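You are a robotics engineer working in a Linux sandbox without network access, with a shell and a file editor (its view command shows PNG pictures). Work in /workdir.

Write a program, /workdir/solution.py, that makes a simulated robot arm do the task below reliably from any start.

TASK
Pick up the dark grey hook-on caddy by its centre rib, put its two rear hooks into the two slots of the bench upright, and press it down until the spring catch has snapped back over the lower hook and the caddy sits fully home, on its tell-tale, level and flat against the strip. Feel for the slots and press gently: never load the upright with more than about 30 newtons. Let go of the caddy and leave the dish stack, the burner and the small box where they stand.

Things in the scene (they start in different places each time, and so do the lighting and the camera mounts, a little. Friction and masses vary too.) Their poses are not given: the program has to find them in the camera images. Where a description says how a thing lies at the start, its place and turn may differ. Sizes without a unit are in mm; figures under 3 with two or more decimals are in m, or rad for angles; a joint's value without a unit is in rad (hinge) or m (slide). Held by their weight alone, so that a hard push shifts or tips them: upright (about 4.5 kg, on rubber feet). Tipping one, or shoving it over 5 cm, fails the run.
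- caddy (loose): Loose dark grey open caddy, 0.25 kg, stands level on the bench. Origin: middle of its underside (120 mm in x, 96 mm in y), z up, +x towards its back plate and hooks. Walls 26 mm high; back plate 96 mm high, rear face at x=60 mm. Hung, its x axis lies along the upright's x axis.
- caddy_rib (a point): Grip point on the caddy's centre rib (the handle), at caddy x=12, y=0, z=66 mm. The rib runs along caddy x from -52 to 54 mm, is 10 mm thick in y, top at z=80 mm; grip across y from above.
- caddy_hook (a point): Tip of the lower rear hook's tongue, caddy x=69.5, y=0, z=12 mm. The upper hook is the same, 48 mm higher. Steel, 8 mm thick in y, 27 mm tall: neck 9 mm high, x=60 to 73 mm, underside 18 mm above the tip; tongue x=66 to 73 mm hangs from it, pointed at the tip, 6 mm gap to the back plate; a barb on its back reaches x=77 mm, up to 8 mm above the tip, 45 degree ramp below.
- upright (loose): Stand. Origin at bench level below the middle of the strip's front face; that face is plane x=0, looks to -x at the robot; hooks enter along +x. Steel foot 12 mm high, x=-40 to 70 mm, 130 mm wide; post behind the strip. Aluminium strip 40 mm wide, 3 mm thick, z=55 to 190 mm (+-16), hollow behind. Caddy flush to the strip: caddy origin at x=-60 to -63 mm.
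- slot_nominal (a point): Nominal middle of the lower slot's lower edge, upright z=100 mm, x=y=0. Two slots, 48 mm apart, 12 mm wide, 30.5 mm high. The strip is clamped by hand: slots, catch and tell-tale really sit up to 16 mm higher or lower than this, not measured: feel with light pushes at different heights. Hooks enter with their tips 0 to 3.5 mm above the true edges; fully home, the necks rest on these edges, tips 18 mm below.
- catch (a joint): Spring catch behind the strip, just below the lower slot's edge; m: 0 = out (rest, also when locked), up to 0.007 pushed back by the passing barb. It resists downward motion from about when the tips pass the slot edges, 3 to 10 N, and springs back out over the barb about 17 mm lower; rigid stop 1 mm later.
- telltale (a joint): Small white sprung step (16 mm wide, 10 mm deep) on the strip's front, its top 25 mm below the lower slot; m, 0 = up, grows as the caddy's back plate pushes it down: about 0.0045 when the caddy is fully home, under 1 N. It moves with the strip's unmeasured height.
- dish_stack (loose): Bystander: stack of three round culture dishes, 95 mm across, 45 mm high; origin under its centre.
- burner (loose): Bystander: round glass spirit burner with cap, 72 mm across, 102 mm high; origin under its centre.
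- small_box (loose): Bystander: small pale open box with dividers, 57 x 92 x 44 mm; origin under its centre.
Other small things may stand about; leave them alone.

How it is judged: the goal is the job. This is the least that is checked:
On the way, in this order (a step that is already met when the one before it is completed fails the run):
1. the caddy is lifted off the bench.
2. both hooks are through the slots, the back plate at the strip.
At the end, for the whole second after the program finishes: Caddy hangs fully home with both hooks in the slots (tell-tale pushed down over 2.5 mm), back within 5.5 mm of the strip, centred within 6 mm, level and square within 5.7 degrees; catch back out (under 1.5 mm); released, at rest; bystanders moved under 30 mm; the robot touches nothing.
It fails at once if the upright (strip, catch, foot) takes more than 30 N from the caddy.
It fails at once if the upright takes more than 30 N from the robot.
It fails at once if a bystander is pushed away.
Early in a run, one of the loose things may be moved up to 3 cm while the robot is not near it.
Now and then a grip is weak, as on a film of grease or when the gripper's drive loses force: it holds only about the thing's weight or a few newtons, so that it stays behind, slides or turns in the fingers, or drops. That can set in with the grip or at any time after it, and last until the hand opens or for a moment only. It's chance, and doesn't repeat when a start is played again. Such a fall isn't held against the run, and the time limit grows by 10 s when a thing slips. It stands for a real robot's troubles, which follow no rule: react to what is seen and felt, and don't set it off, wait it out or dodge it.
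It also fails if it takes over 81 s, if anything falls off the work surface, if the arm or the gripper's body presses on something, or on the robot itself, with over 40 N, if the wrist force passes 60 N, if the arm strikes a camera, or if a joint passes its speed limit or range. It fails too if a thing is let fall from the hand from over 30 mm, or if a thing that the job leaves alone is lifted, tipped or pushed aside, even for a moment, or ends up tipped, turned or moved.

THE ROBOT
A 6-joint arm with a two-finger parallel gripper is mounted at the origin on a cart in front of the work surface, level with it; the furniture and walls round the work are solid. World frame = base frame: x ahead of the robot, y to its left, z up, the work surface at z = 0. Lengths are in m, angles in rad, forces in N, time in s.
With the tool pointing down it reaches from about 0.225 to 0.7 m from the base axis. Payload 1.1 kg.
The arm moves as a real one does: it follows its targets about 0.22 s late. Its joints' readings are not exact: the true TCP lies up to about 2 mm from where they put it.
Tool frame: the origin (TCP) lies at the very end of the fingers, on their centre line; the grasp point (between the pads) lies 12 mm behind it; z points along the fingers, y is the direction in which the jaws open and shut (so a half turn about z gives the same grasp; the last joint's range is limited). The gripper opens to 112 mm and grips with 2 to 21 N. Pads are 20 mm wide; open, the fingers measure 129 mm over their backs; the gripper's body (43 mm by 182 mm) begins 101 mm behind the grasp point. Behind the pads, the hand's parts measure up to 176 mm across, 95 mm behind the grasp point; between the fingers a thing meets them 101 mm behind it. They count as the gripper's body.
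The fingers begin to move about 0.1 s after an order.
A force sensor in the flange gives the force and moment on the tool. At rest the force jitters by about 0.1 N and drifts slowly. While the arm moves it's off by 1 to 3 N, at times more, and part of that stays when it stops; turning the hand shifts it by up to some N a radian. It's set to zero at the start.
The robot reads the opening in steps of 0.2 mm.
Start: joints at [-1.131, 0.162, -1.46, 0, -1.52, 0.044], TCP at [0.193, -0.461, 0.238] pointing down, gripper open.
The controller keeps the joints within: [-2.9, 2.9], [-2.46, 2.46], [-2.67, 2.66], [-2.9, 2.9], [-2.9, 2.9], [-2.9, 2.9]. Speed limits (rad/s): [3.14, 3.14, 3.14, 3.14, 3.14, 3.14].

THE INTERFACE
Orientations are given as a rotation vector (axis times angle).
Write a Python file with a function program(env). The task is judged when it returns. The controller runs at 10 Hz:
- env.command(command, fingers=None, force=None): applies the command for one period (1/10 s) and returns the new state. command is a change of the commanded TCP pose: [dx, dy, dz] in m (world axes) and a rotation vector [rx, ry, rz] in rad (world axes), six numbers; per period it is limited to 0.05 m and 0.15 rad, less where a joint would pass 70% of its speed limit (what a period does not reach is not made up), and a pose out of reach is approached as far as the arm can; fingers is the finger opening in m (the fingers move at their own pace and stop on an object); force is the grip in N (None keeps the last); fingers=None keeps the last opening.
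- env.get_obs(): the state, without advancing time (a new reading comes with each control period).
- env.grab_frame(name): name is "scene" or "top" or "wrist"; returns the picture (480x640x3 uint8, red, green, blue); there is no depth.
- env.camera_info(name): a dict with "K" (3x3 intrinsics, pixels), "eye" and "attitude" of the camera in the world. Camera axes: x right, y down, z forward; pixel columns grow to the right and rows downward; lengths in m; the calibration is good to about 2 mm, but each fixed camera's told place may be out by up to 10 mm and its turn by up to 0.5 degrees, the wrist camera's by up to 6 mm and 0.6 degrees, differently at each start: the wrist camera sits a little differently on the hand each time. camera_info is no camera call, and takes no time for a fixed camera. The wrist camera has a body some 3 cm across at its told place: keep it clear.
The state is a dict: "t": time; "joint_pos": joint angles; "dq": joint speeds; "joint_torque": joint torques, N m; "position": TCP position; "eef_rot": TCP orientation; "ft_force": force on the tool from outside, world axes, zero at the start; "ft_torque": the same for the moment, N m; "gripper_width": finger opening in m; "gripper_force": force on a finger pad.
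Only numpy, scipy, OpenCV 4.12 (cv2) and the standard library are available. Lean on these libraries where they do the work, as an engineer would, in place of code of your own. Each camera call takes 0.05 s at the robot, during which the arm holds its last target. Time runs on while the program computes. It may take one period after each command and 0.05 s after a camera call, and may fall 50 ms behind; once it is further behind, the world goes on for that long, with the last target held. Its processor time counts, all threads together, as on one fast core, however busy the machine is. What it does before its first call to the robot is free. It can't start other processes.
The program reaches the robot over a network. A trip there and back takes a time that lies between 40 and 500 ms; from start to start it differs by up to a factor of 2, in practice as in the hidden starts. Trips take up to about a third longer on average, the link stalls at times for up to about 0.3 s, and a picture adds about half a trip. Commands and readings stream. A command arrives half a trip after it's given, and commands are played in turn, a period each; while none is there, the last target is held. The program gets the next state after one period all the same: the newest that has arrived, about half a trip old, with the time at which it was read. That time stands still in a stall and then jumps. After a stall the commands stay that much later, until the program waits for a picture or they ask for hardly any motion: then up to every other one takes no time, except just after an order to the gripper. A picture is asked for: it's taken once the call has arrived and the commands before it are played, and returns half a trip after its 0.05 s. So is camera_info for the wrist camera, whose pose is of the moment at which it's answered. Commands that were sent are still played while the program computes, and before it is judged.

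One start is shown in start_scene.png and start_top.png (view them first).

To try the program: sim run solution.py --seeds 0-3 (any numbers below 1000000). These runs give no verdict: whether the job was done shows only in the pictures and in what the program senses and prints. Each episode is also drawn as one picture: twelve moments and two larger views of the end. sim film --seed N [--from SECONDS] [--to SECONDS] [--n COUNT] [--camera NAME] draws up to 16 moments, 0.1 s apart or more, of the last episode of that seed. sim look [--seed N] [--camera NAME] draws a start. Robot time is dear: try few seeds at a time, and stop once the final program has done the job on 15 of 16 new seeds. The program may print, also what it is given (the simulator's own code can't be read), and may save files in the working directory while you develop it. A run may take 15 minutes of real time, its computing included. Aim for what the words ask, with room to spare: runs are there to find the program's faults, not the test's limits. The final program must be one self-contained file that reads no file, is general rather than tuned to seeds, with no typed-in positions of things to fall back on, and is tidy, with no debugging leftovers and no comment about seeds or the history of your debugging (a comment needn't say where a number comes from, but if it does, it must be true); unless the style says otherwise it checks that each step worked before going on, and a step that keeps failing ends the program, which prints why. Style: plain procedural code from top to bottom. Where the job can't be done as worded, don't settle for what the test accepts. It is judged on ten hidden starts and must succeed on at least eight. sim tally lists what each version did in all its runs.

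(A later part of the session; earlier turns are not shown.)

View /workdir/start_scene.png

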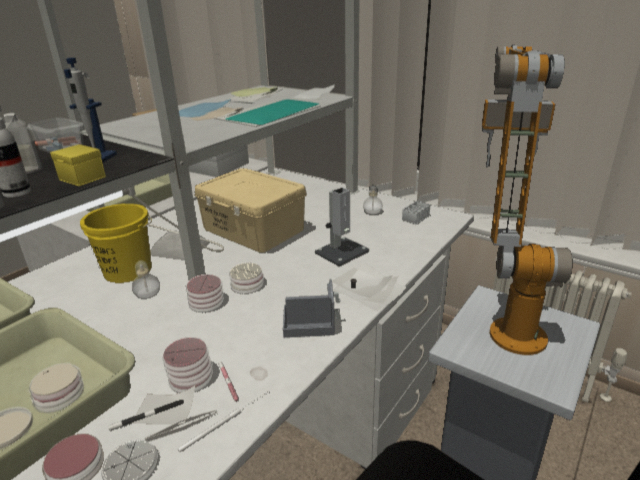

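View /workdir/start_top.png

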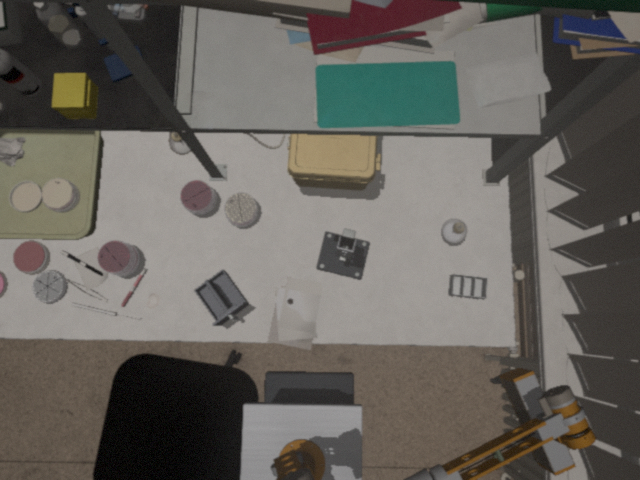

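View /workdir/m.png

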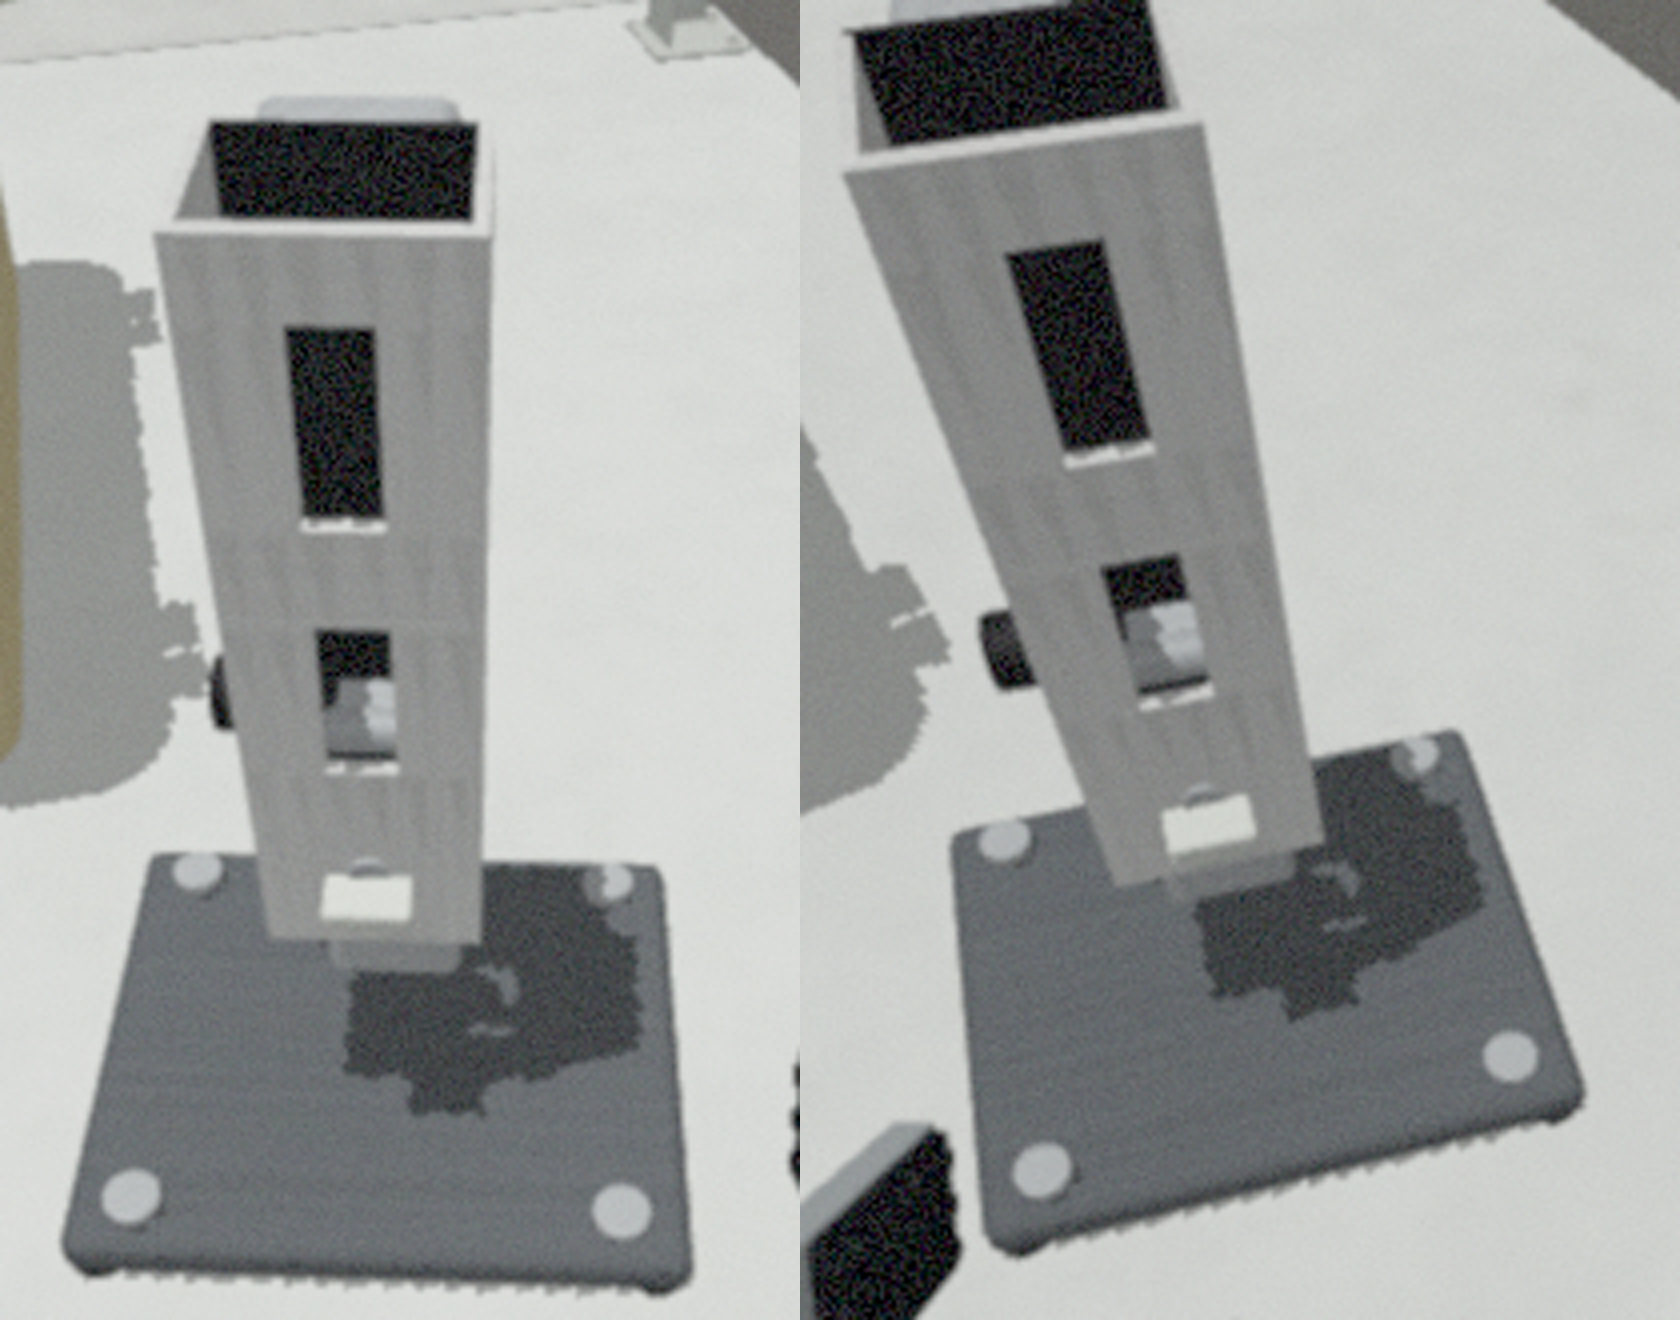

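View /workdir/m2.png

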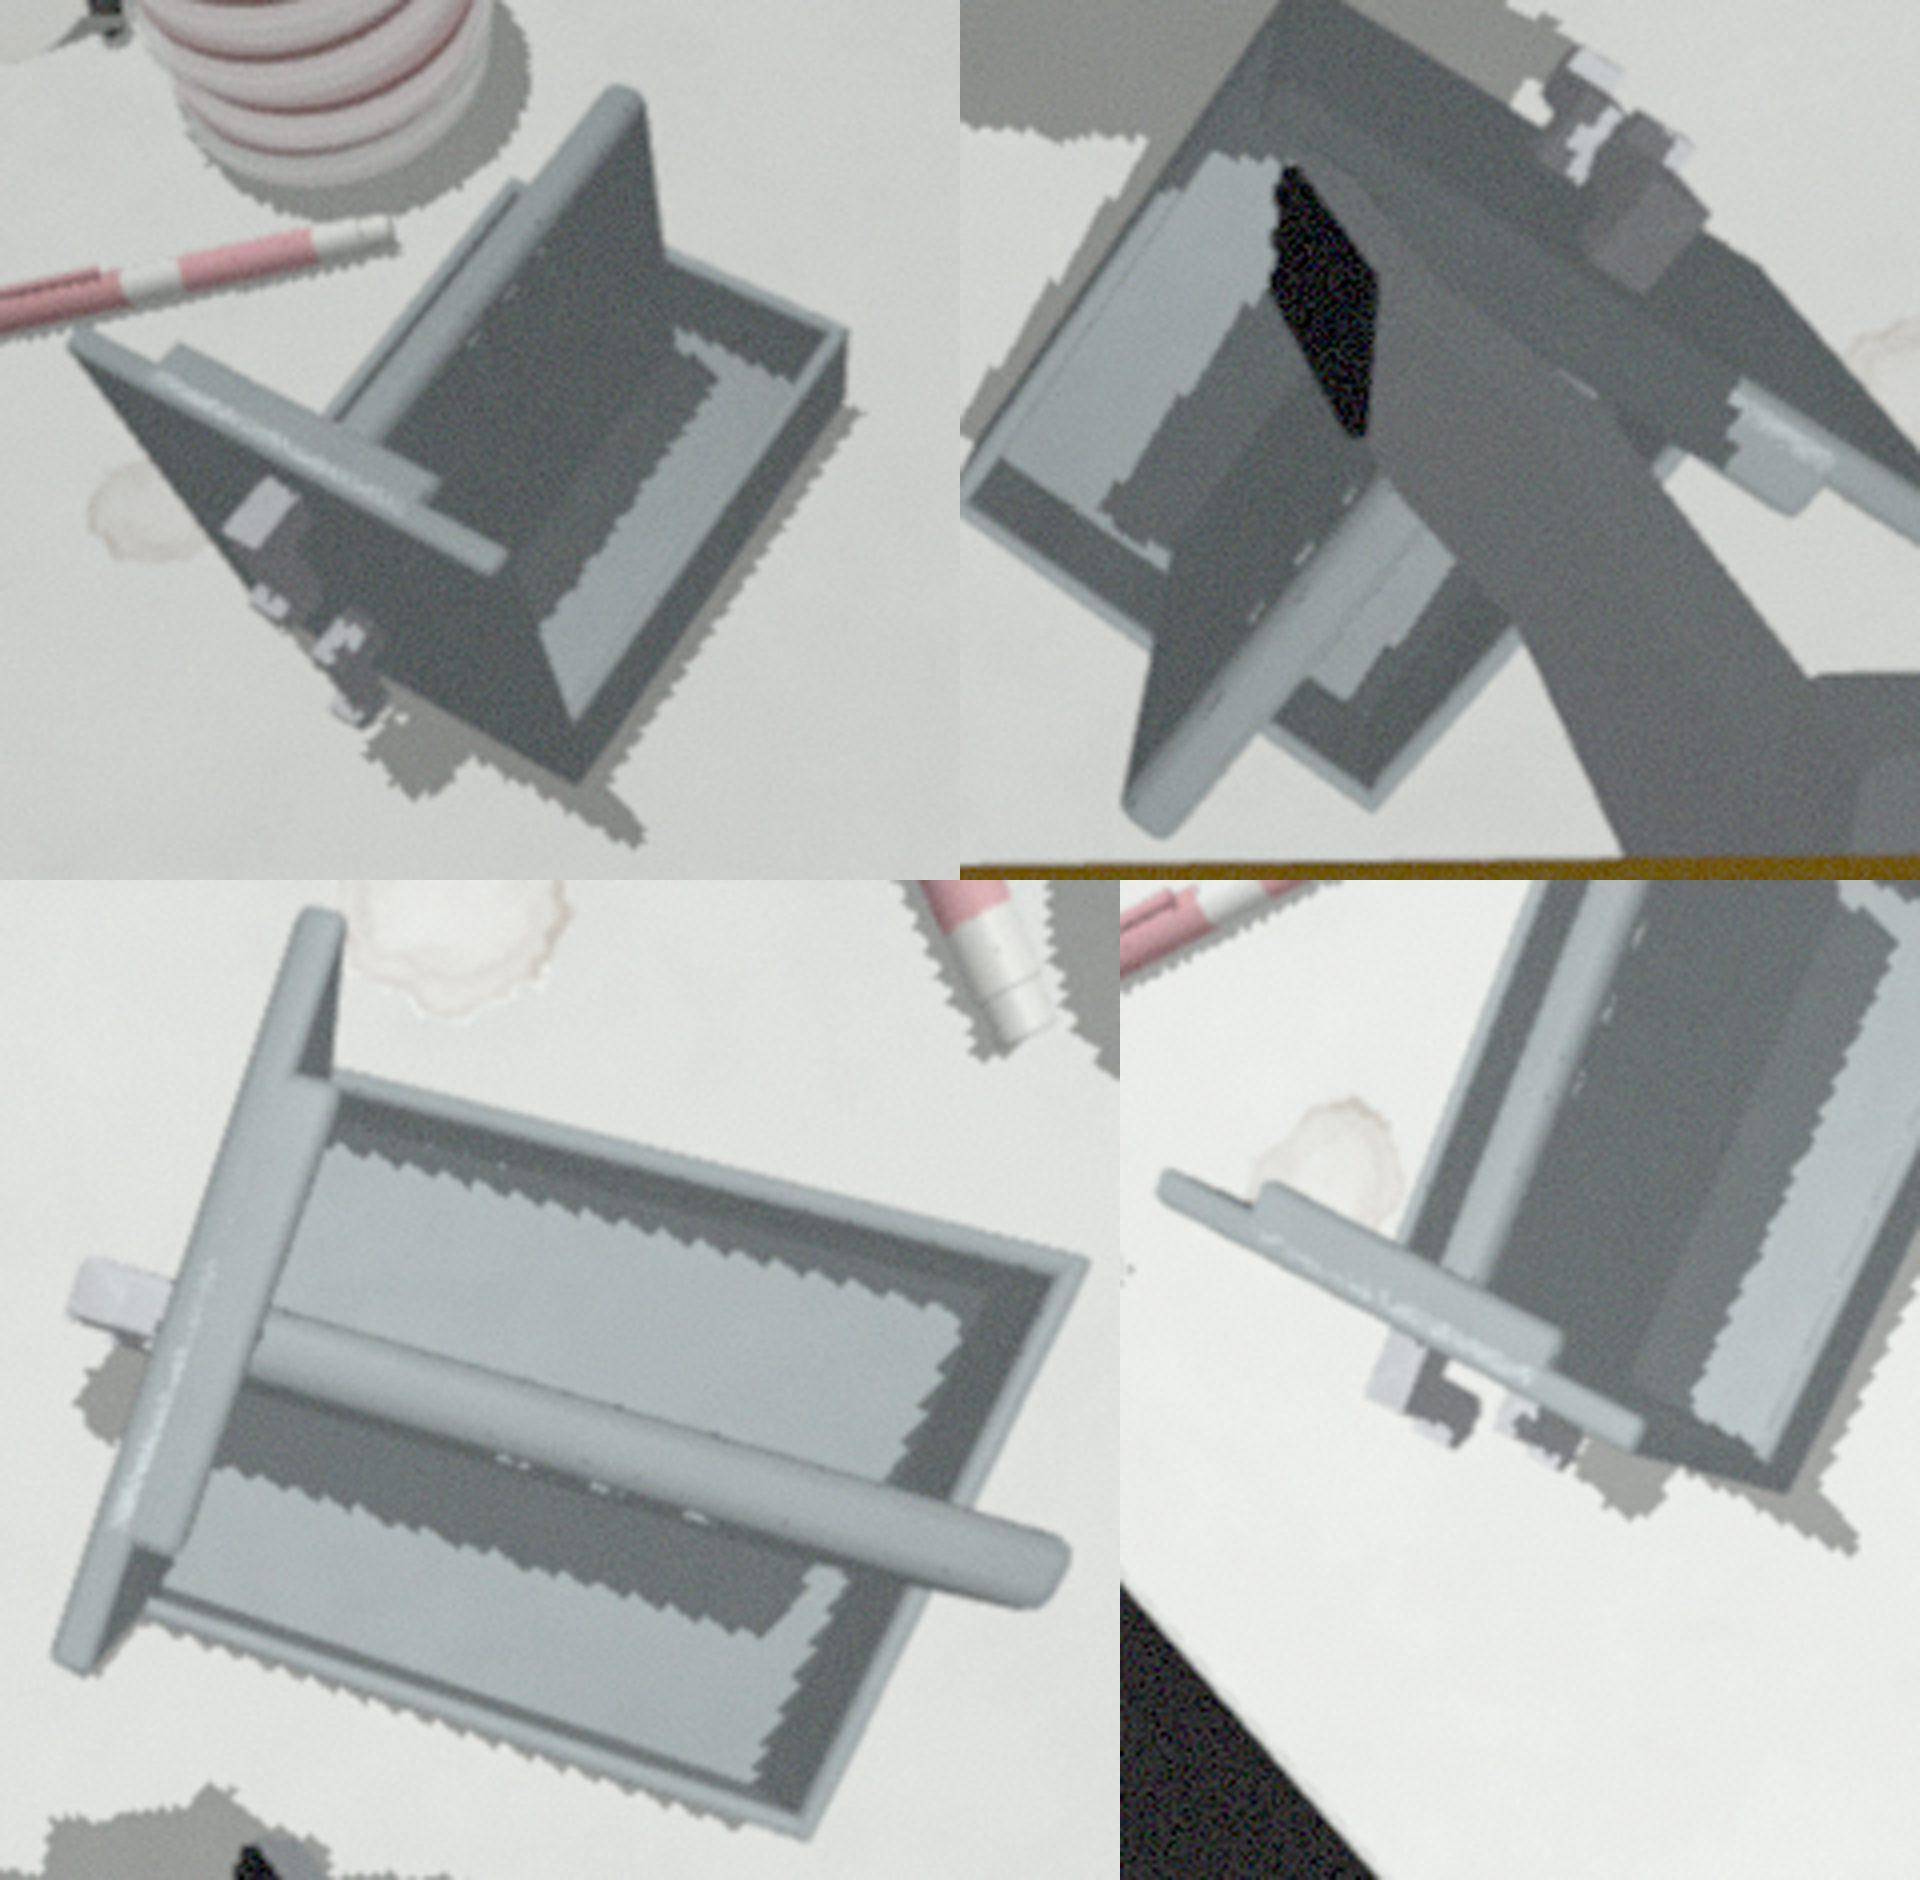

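```bash
cd /workdir; cat > dev/vis.py <<'E'
import itertools

import cv2
import numpy as np
from scipy.ndimage import map_coordinates
from scipy.optimize import least_squares
from scipy.spatial.transform import Rotation

MM = 1e-3
DEG = np.pi / 180


def pose(position=(0, 0, 0), rotvec=(0, 0, 0)):
    """4x4 transform from a position and a rotation vector."""
    T = np.eye(4)
    T[:3, :3] = Rotation.from_rotvec(rotvec).as_matrix()
    T[:3, 3] = position
    return T


def twist(T):
    """Position and rotation vector of a transform, as six numbers."""
    return np.r_[T[:3, 3], Rotation.from_matrix(T[:3, :3]).as_rotvec()]


def transform(T, points):
    return points @ T[:3, :3].T + T[:3, 3]


def yaw_of(T):
    return np.arctan2(T[1, 0], T[0, 0])


inv = np.linalg.inv


def outline(*corners):
    return list(zip(corners, corners[1:]))


def flat_rectangle(x0, x1, half, z):
    return outline((x0, -half, z), (x1, -half, z), (x1, half, z), (x0, half, z), (x0, -half, z))


def mirrored(lines):
    return lines + [tuple((x, -y, z) for x, y, z in line) for line in lines]


def make_model(lines, solids, spacing):
    """Points along the edges, their directions, and the boxes that can hide them (given in mm)."""
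    points, directions = [], []
    for a, b in np.array(lines, float):
        length = np.linalg.norm(b - a)
        count = max(2, round(length / spacing))
        for share in (np.arange(count) + 1) / (count + 1):
            points.append(a + share * (b - a))
            directions.append((b - a) / length)
    return {"points": np.array(points) * MM, "directions": np.array(directions),
            "solids": np.array(solids, float).reshape(-1, 3, 2) * MM}


CADDY = make_model(
    mirrored(outline((55, 48, 26), (-60, 48, 26), (-60, 5, 26))
             + outline((55, 45, 26), (-57, 45, 26), (-57, 5, 26))
             + outline((60, 0, 0), (60, 48, 0), (-60, 48, 0), (-60, 0, 0))
             + outline((60, 0, 94), (60, 48, 94), (55, 48, 94), (55, 31, 94))
             + outline((55, 30, 94), (49, 30, 94), (49, 0, 94))
             + outline((48, 5, 76), (-52, 5, 76), (-52, 0, 76))
             + outline((61, 4, 87), (73, 4, 87), (73, 0, 87))),
    [(-60, 60, -48, 48, 0, 3), (-60, 60, 45, 48, 0, 26), (-60, 60, -48, -45, 0, 26),
     (-60, -57, -48, 48, 0, 26), (55, 60, -48, 48, 0, 94), (49, 55, -30, 30, 88, 94),
     (-52, 55, -5, 5, 0, 76), (60, 73, -4, 4, 12, 87)], 4)

FOOT = make_model(
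    flat_rectangle(-40, 70, 65, 9),
    [(0, 30, -20, 20, 55, 190), (30, 55, -15, 15, 12, 190)], 4)

STRIP = make_model(
    mirrored(outline((0, 0, 55), (0, 20, 55), (0, 20, 190), (0, 0, 190))
             + outline((0, 20, 190), (30, 20, 190))
             + outline((3, 0, 190), (3, 17, 190), (30, 17, 190), (30, 0, 190))
             + outline((3, 0, 100), (3, 6, 100)) + outline((0, 6, 100), (0, 6, 130.5), (0, 0, 130.5))
             + outline((3, 0, 148), (3, 6, 148)) + outline((0, 6, 148), (0, 6, 178.5), (0, 0, 178.5))
             + outline((0, 8, 75), (-10, 8, 75), (-10, 0, 75))),
    [(-10, 0, -8, 8, 70, 75)], 3)


def make_view(image, K, camera):
    """A picture prepared for edge fitting: the gradient of its contrast-evened brightness."""
    grey = np.sqrt(cv2.cvtColor(image, cv2.COLOR_RGB2GRAY).astype(np.float32) + 10)
    grey = cv2.GaussianBlur(grey / np.percentile(grey[::8, ::8], 80), (0, 0), 0.8)
    return {"K": np.array(K), "camera": camera, "grey": grey, "hidden": np.zeros(grey.shape, np.uint8),
            "gx": cv2.Sobel(grey, cv2.CV_32F, 1, 0, scale=1 / 8),
            "gy": cv2.Sobel(grey, cv2.CV_32F, 0, 1, scale=1 / 8)}


def project(view, points):
    local = transform(inv(view["camera"]), points) @ view["K"].T
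    return local[..., :2] / np.maximum(local[..., 2:], 1e-3)


def visible_edges(view, model, T):
    """The model's edge points that the camera sees at pose T, and their normals in the picture."""
    points = model["points"]
    rays = (inv(T) @ view["camera"])[:3, 3] - points
    rays /= np.linalg.norm(rays, axis=1, keepdims=True)
    solids = model["solids"] + np.array([0.2, -0.2]) * MM
    reach = (solids - points[:, None, :, None]) / (rays[:, None, :, None] + 1e-12)
    enter, leave = reach.min(3).max(2), reach.max(3).min(2)
    clear = ~((leave > enter) & (leave > 0)).any(1)
    pixels = project(view, transform(T, points))
    along = project(view, transform(T, points + MM * model["directions"])) - pixels
    length = np.linalg.norm(along, axis=1)
    height, width = view["grey"].shape
    column, row = np.clip(pixels, 0, [width - 1, height - 1]).astype(int).T
    clear &= (column > 3) & (column < width - 4) & (row > 3) & (row < height - 4)
    clear &= (view["hidden"][row, column] == 0) & (length > 0.3 * np.median(length))
    return points[clear], along[clear][:, ::-1] * [1, -1] / length[clear, None]


EDGE = 0.012
SECTORS = 12


def edge_maps(view, blur):
    """Per edge direction, how much like an edge of that direction each pixel is (0 to 1)."""
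    if ("maps", blur) not in view:
        size, angle = cv2.cartToPolar(view["gx"], view["gy"])
        strength = np.clip(size / EDGE - 0.5, 0, 1)
        sector = np.rint(angle * SECTORS / np.pi).astype(np.uint8) % SECTORS
        maps = []
        for k in range(SECTORS):
            weight = np.zeros(256, np.uint8)
            weight[[(k - 1) % SECTORS, k, (k + 1) % SECTORS]] = 150, 255, 150
            maps.append(cv2.GaussianBlur(cv2.LUT(sector, weight) * strength / 255, (0, 0), blur))
        view["maps", blur] = np.array(maps)
    return view["maps", blur]


def search(view, model, T, spans, steps, blur):
    """Best pose on a grid round T; spans and steps are along and about the model's own axes."""
    axes = [np.linspace(-s, s, 2 * round(s / d) + 1) if s else [0] for s, d in zip(spans, steps)]
    shifts = np.array(list(itertools.product(*axes[:3])), np.float32)
    maps = edge_maps(view, blur)
    height, width = maps.shape[1:]
    P = (view["K"] @ inv(view["camera"])[:3]).astype(np.float32)
    offsets = shifts @ (P[:, :3] @ T[:3, :3].astype(np.float32)).T
    best_score, best = 0, T
    for turn in itertools.product(*axes[3:]):
        turned = T @ pose(rotvec=turn)
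        points, normals = visible_edges(view, model, turned)
        if len(points) < 10:
            continue
        sector = np.rint(np.arctan2(normals[:, 1], normals[:, 0]) * SECTORS / np.pi).astype(int) % SECTORS
        u, v, w = (transform(P @ turned, points).astype(np.float32).T[:, None] + offsets.T[:, :, None])
        column = np.clip(u / w + 0.5, 0, width - 1).astype(int)
        row = np.clip(v / w + 0.5, 0, height - 1).astype(int)
        scores = maps[sector, row, column].mean(1)
        if scores.max() > best_score:
            best_score, best = scores.max(), T @ pose(shifts[scores.argmax()], turn)
    return best, best_score


def nearest_edges(view, pixels, normals, reach):
    """Distance along each normal to the most likely edge, and whether there is one."""
    offsets = np.arange(-reach - 1, reach + 1.1, 0.5)
    at = (pixels[:, None] + offsets[:, None] * normals[:, None])[..., ::-1].transpose(2, 0, 1)
    gx, gy = (map_coordinates(view[g], at, order=1) for g in ("gx", "gy"))
    across = np.abs(gx * normals[:, :1] + gy * normals[:, 1:])
    before, here, after = across[:, :-4], across[:, 2:-2], across[:, 4:]
    peak = (here >= across[:, 1:-3]) & (here >= across[:, 3:-1]) & (here > 0.6 * EDGE)
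    peak &= here > 0.85 * np.hypot(gx, gy)[:, 2:-2]
    merit = peak * np.minimum(here, 3 * EDGE) * np.exp(-(offsets[2:-2] / reach) ** 2)
    pick = np.arange(len(pixels)), merit.argmax(1)
    bend = np.maximum(2 * here[pick] - before[pick] - after[pick], 1e-6)
    fraction = np.clip(0.5 * (after[pick] - before[pick]) / bend, -0.5, 0.5)
    return offsets[2:-2][pick[1]] + fraction, merit[pick] > 0


def refine(view, model, T, spread):
    """Fit the model to the picture's edges, near T with the given spread per axis.

    Returns the pose and the share of the visible edge points that lie on an edge.
    """
    spread = np.array(spread)
    x = np.zeros(6)
    for reach in (4, 3, 2, 2):
        fitted = T @ pose(*np.split(x * spread, 2))
        points, normals = visible_edges(view, model, fitted)
        if len(points) < 20:
            return T, 0.0
        pixels = project(view, transform(fitted, points))
        distance, found = nearest_edges(view, pixels, normals, reach)
        targets = pixels + distance[:, None] * normals

        def misfit(x):
            moved = project(view, transform(T @ pose(*np.split(x * spread, 2)), points))
            return np.r_[((moved - targets) * normals).sum(1)[found], x]

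        result = least_squares(misfit, x, loss="cauchy", f_scale=reach / 4, max_nfev=8)
        x = result.x
    return T @ pose(*np.split(x * spread, 2)), np.sum(np.abs(result.fun[:-6]) < 1) / len(points)
E
cat > dev/tools.py <<'E'
import pickle,cv2,numpy as np
np.set_printoptions(precision=2,suppress=True,linewidth=160)
def show(V,im,view,items,s=4,pad=15):
    px=[];col=[]
    for m,T in items:
        p,n=V.visible_edges(view,m,T)
        if len(p)==0: continue
        q=V.project(view,V.transform(T,p));d,f=V.nearest_edges(view,q,n,2)
        px.append(q);col+=[(0,255,0) if a and abs(b)<.5 else (0,255,255) if a and abs(b)<1 else (0,0,255) for a,b in zip(f,d)]
    px=np.vstack(px);x0,y0=np.maximum(px.min(0)-pad,0).astype(int);x1,y1=(px.max(0)+pad).astype(int)
    o=cv2.resize(np.clip(255*(im[y0:y1,x0:x1,::-1]/220.)**.7,0,255).astype('u1'),None,fx=s,fy=s,interpolation=cv2.INTER_CUBIC)
    for q,c in zip(px,col): cv2.circle(o,tuple(((q-[x0,y0]+.5)*s-.5).round().astype(int).tolist()),2 if s>2.5 else 1,c,-1)
    return o
def tile(ims,n,f='m.png'):
    h=max(i.shape[0] for i in ims);w=max(i.shape[1] for i in ims)
    ims=[cv2.copyMakeBorder(i,0,h-i.shape[0],0,w-i.shape[1],0) for i in ims]
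    while len(ims)%n: ims.append(ims[0]*0)
    cv2.imwrite(f,np.vstack([np.hstack(ims[i:i+n]) for i in range(0,len(ims),n)]))
def tw(V,T): t=V.twist(T); return np.r_[t[:3]*1000,np.degrees(t[3:])]
E
cat > dev/t1.py <<'E'
import sys,time;sys.path.insert(0,'dev')
import vis as V;from vis import *;from tools import *
def load(n):
    im,c,o=pickle.load(open(f'd/{n}.pk','rb'));return im,make_view(im,c['K'],pose(c['eye'],c['attitude']))
out=[]
for n in ['a0','a1','a2']:
    im,v=load(n);t=time.process_time()
    T,s=search(v,FOOT,pose((.614,-.24,0),(0,0,-.245)),[.03,.03,0,0,0,.1],[.002,.002,1,1,1,.033],1.5)
    T,q=refine(v,FOOT,T,[.01,.01,.005,.005,.005,.05]);print(n,tw(V,T),s,q)
    S,s=search(v,STRIP,T,[.005,.003,.02,0,0,0],[.001]*6,1.5)
    S,q=refine(v,STRIP,S,[.01,.01,.01,.005,.005,.05]);print(n,tw(V,S),s,q,time.process_time()-t)
    out.append(show(V,im,v,[(FOOT,T),(STRIP,S)],3.5))
tile(out,3);out=[]
for n in ['b0','b1','b2','b3']:
    im,v=load(n);t=time.process_time()
    T,s=search(v,CADDY,pose((.485,.335,0),(0,0,3.4)),[.02,.02,0,0,0,.15],[.002,.002,1,1,1,.03],1.5)
    T,q=refine(v,CADDY,T,[.01,.01,.005,.01,.01,.05]);print(n,tw(V,T),s,q,time.process_time()-t)
    out.append(show(V,im,v,[(CADDY,T)],3.5))
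tile(out,2,'m2.png')
E
python3 dev/t1.py
```

View /workdir/m.png

View /workdir/m2.png

```text
a0 [ 607.14 -236.88   -2.41   -0.28   -2.04  -16.04] 0.6827292 0.9904761904761905
a0 [ 605.73 -236.88   13.65    0.05   -0.37  -16.36] 0.6120898 0.7942386831275721 0.19307989599999997
a1 [ 608.56 -238.55   -3.41    0.1     0.27  -16.01] 0.7197172 0.9811320754716981
a1 [ 606.08 -237.92    9.8    -0.02   -0.35  -16.56] 0.68458194 0.8346774193548387 0.16772732899999987
a2 [ 609.86 -235.54   -1.98    0.1     0.18  -15.83] 0.7203948 0.9905660377358491
a2 [ 607.76 -235.09    9.47    0.12    0.26  -16.19] 0.6376147 0.7593360995850622 0.15680873800000006
b0 [ 486.5   352.88    0.72   -0.97   -1.68 -160.08] 0.5772777 0.7544642857142857 0.15218502000000012
b1 [ 487.66  352.08    1.35   -0.16    0.02 -160.33] 0.6089717 0.6280701754385964 0.14751742499999976
b2 [ 494.13  354.01   -2.39    0.77   -0.44 -160.65] 0.666258 0.8321167883211679 0.19022486300000008
b3 [ 465.32  329.83    4.29   -0.94    3.6  -176.56] 0.22170664 0.24535315985130113 0.18926252499999974
```

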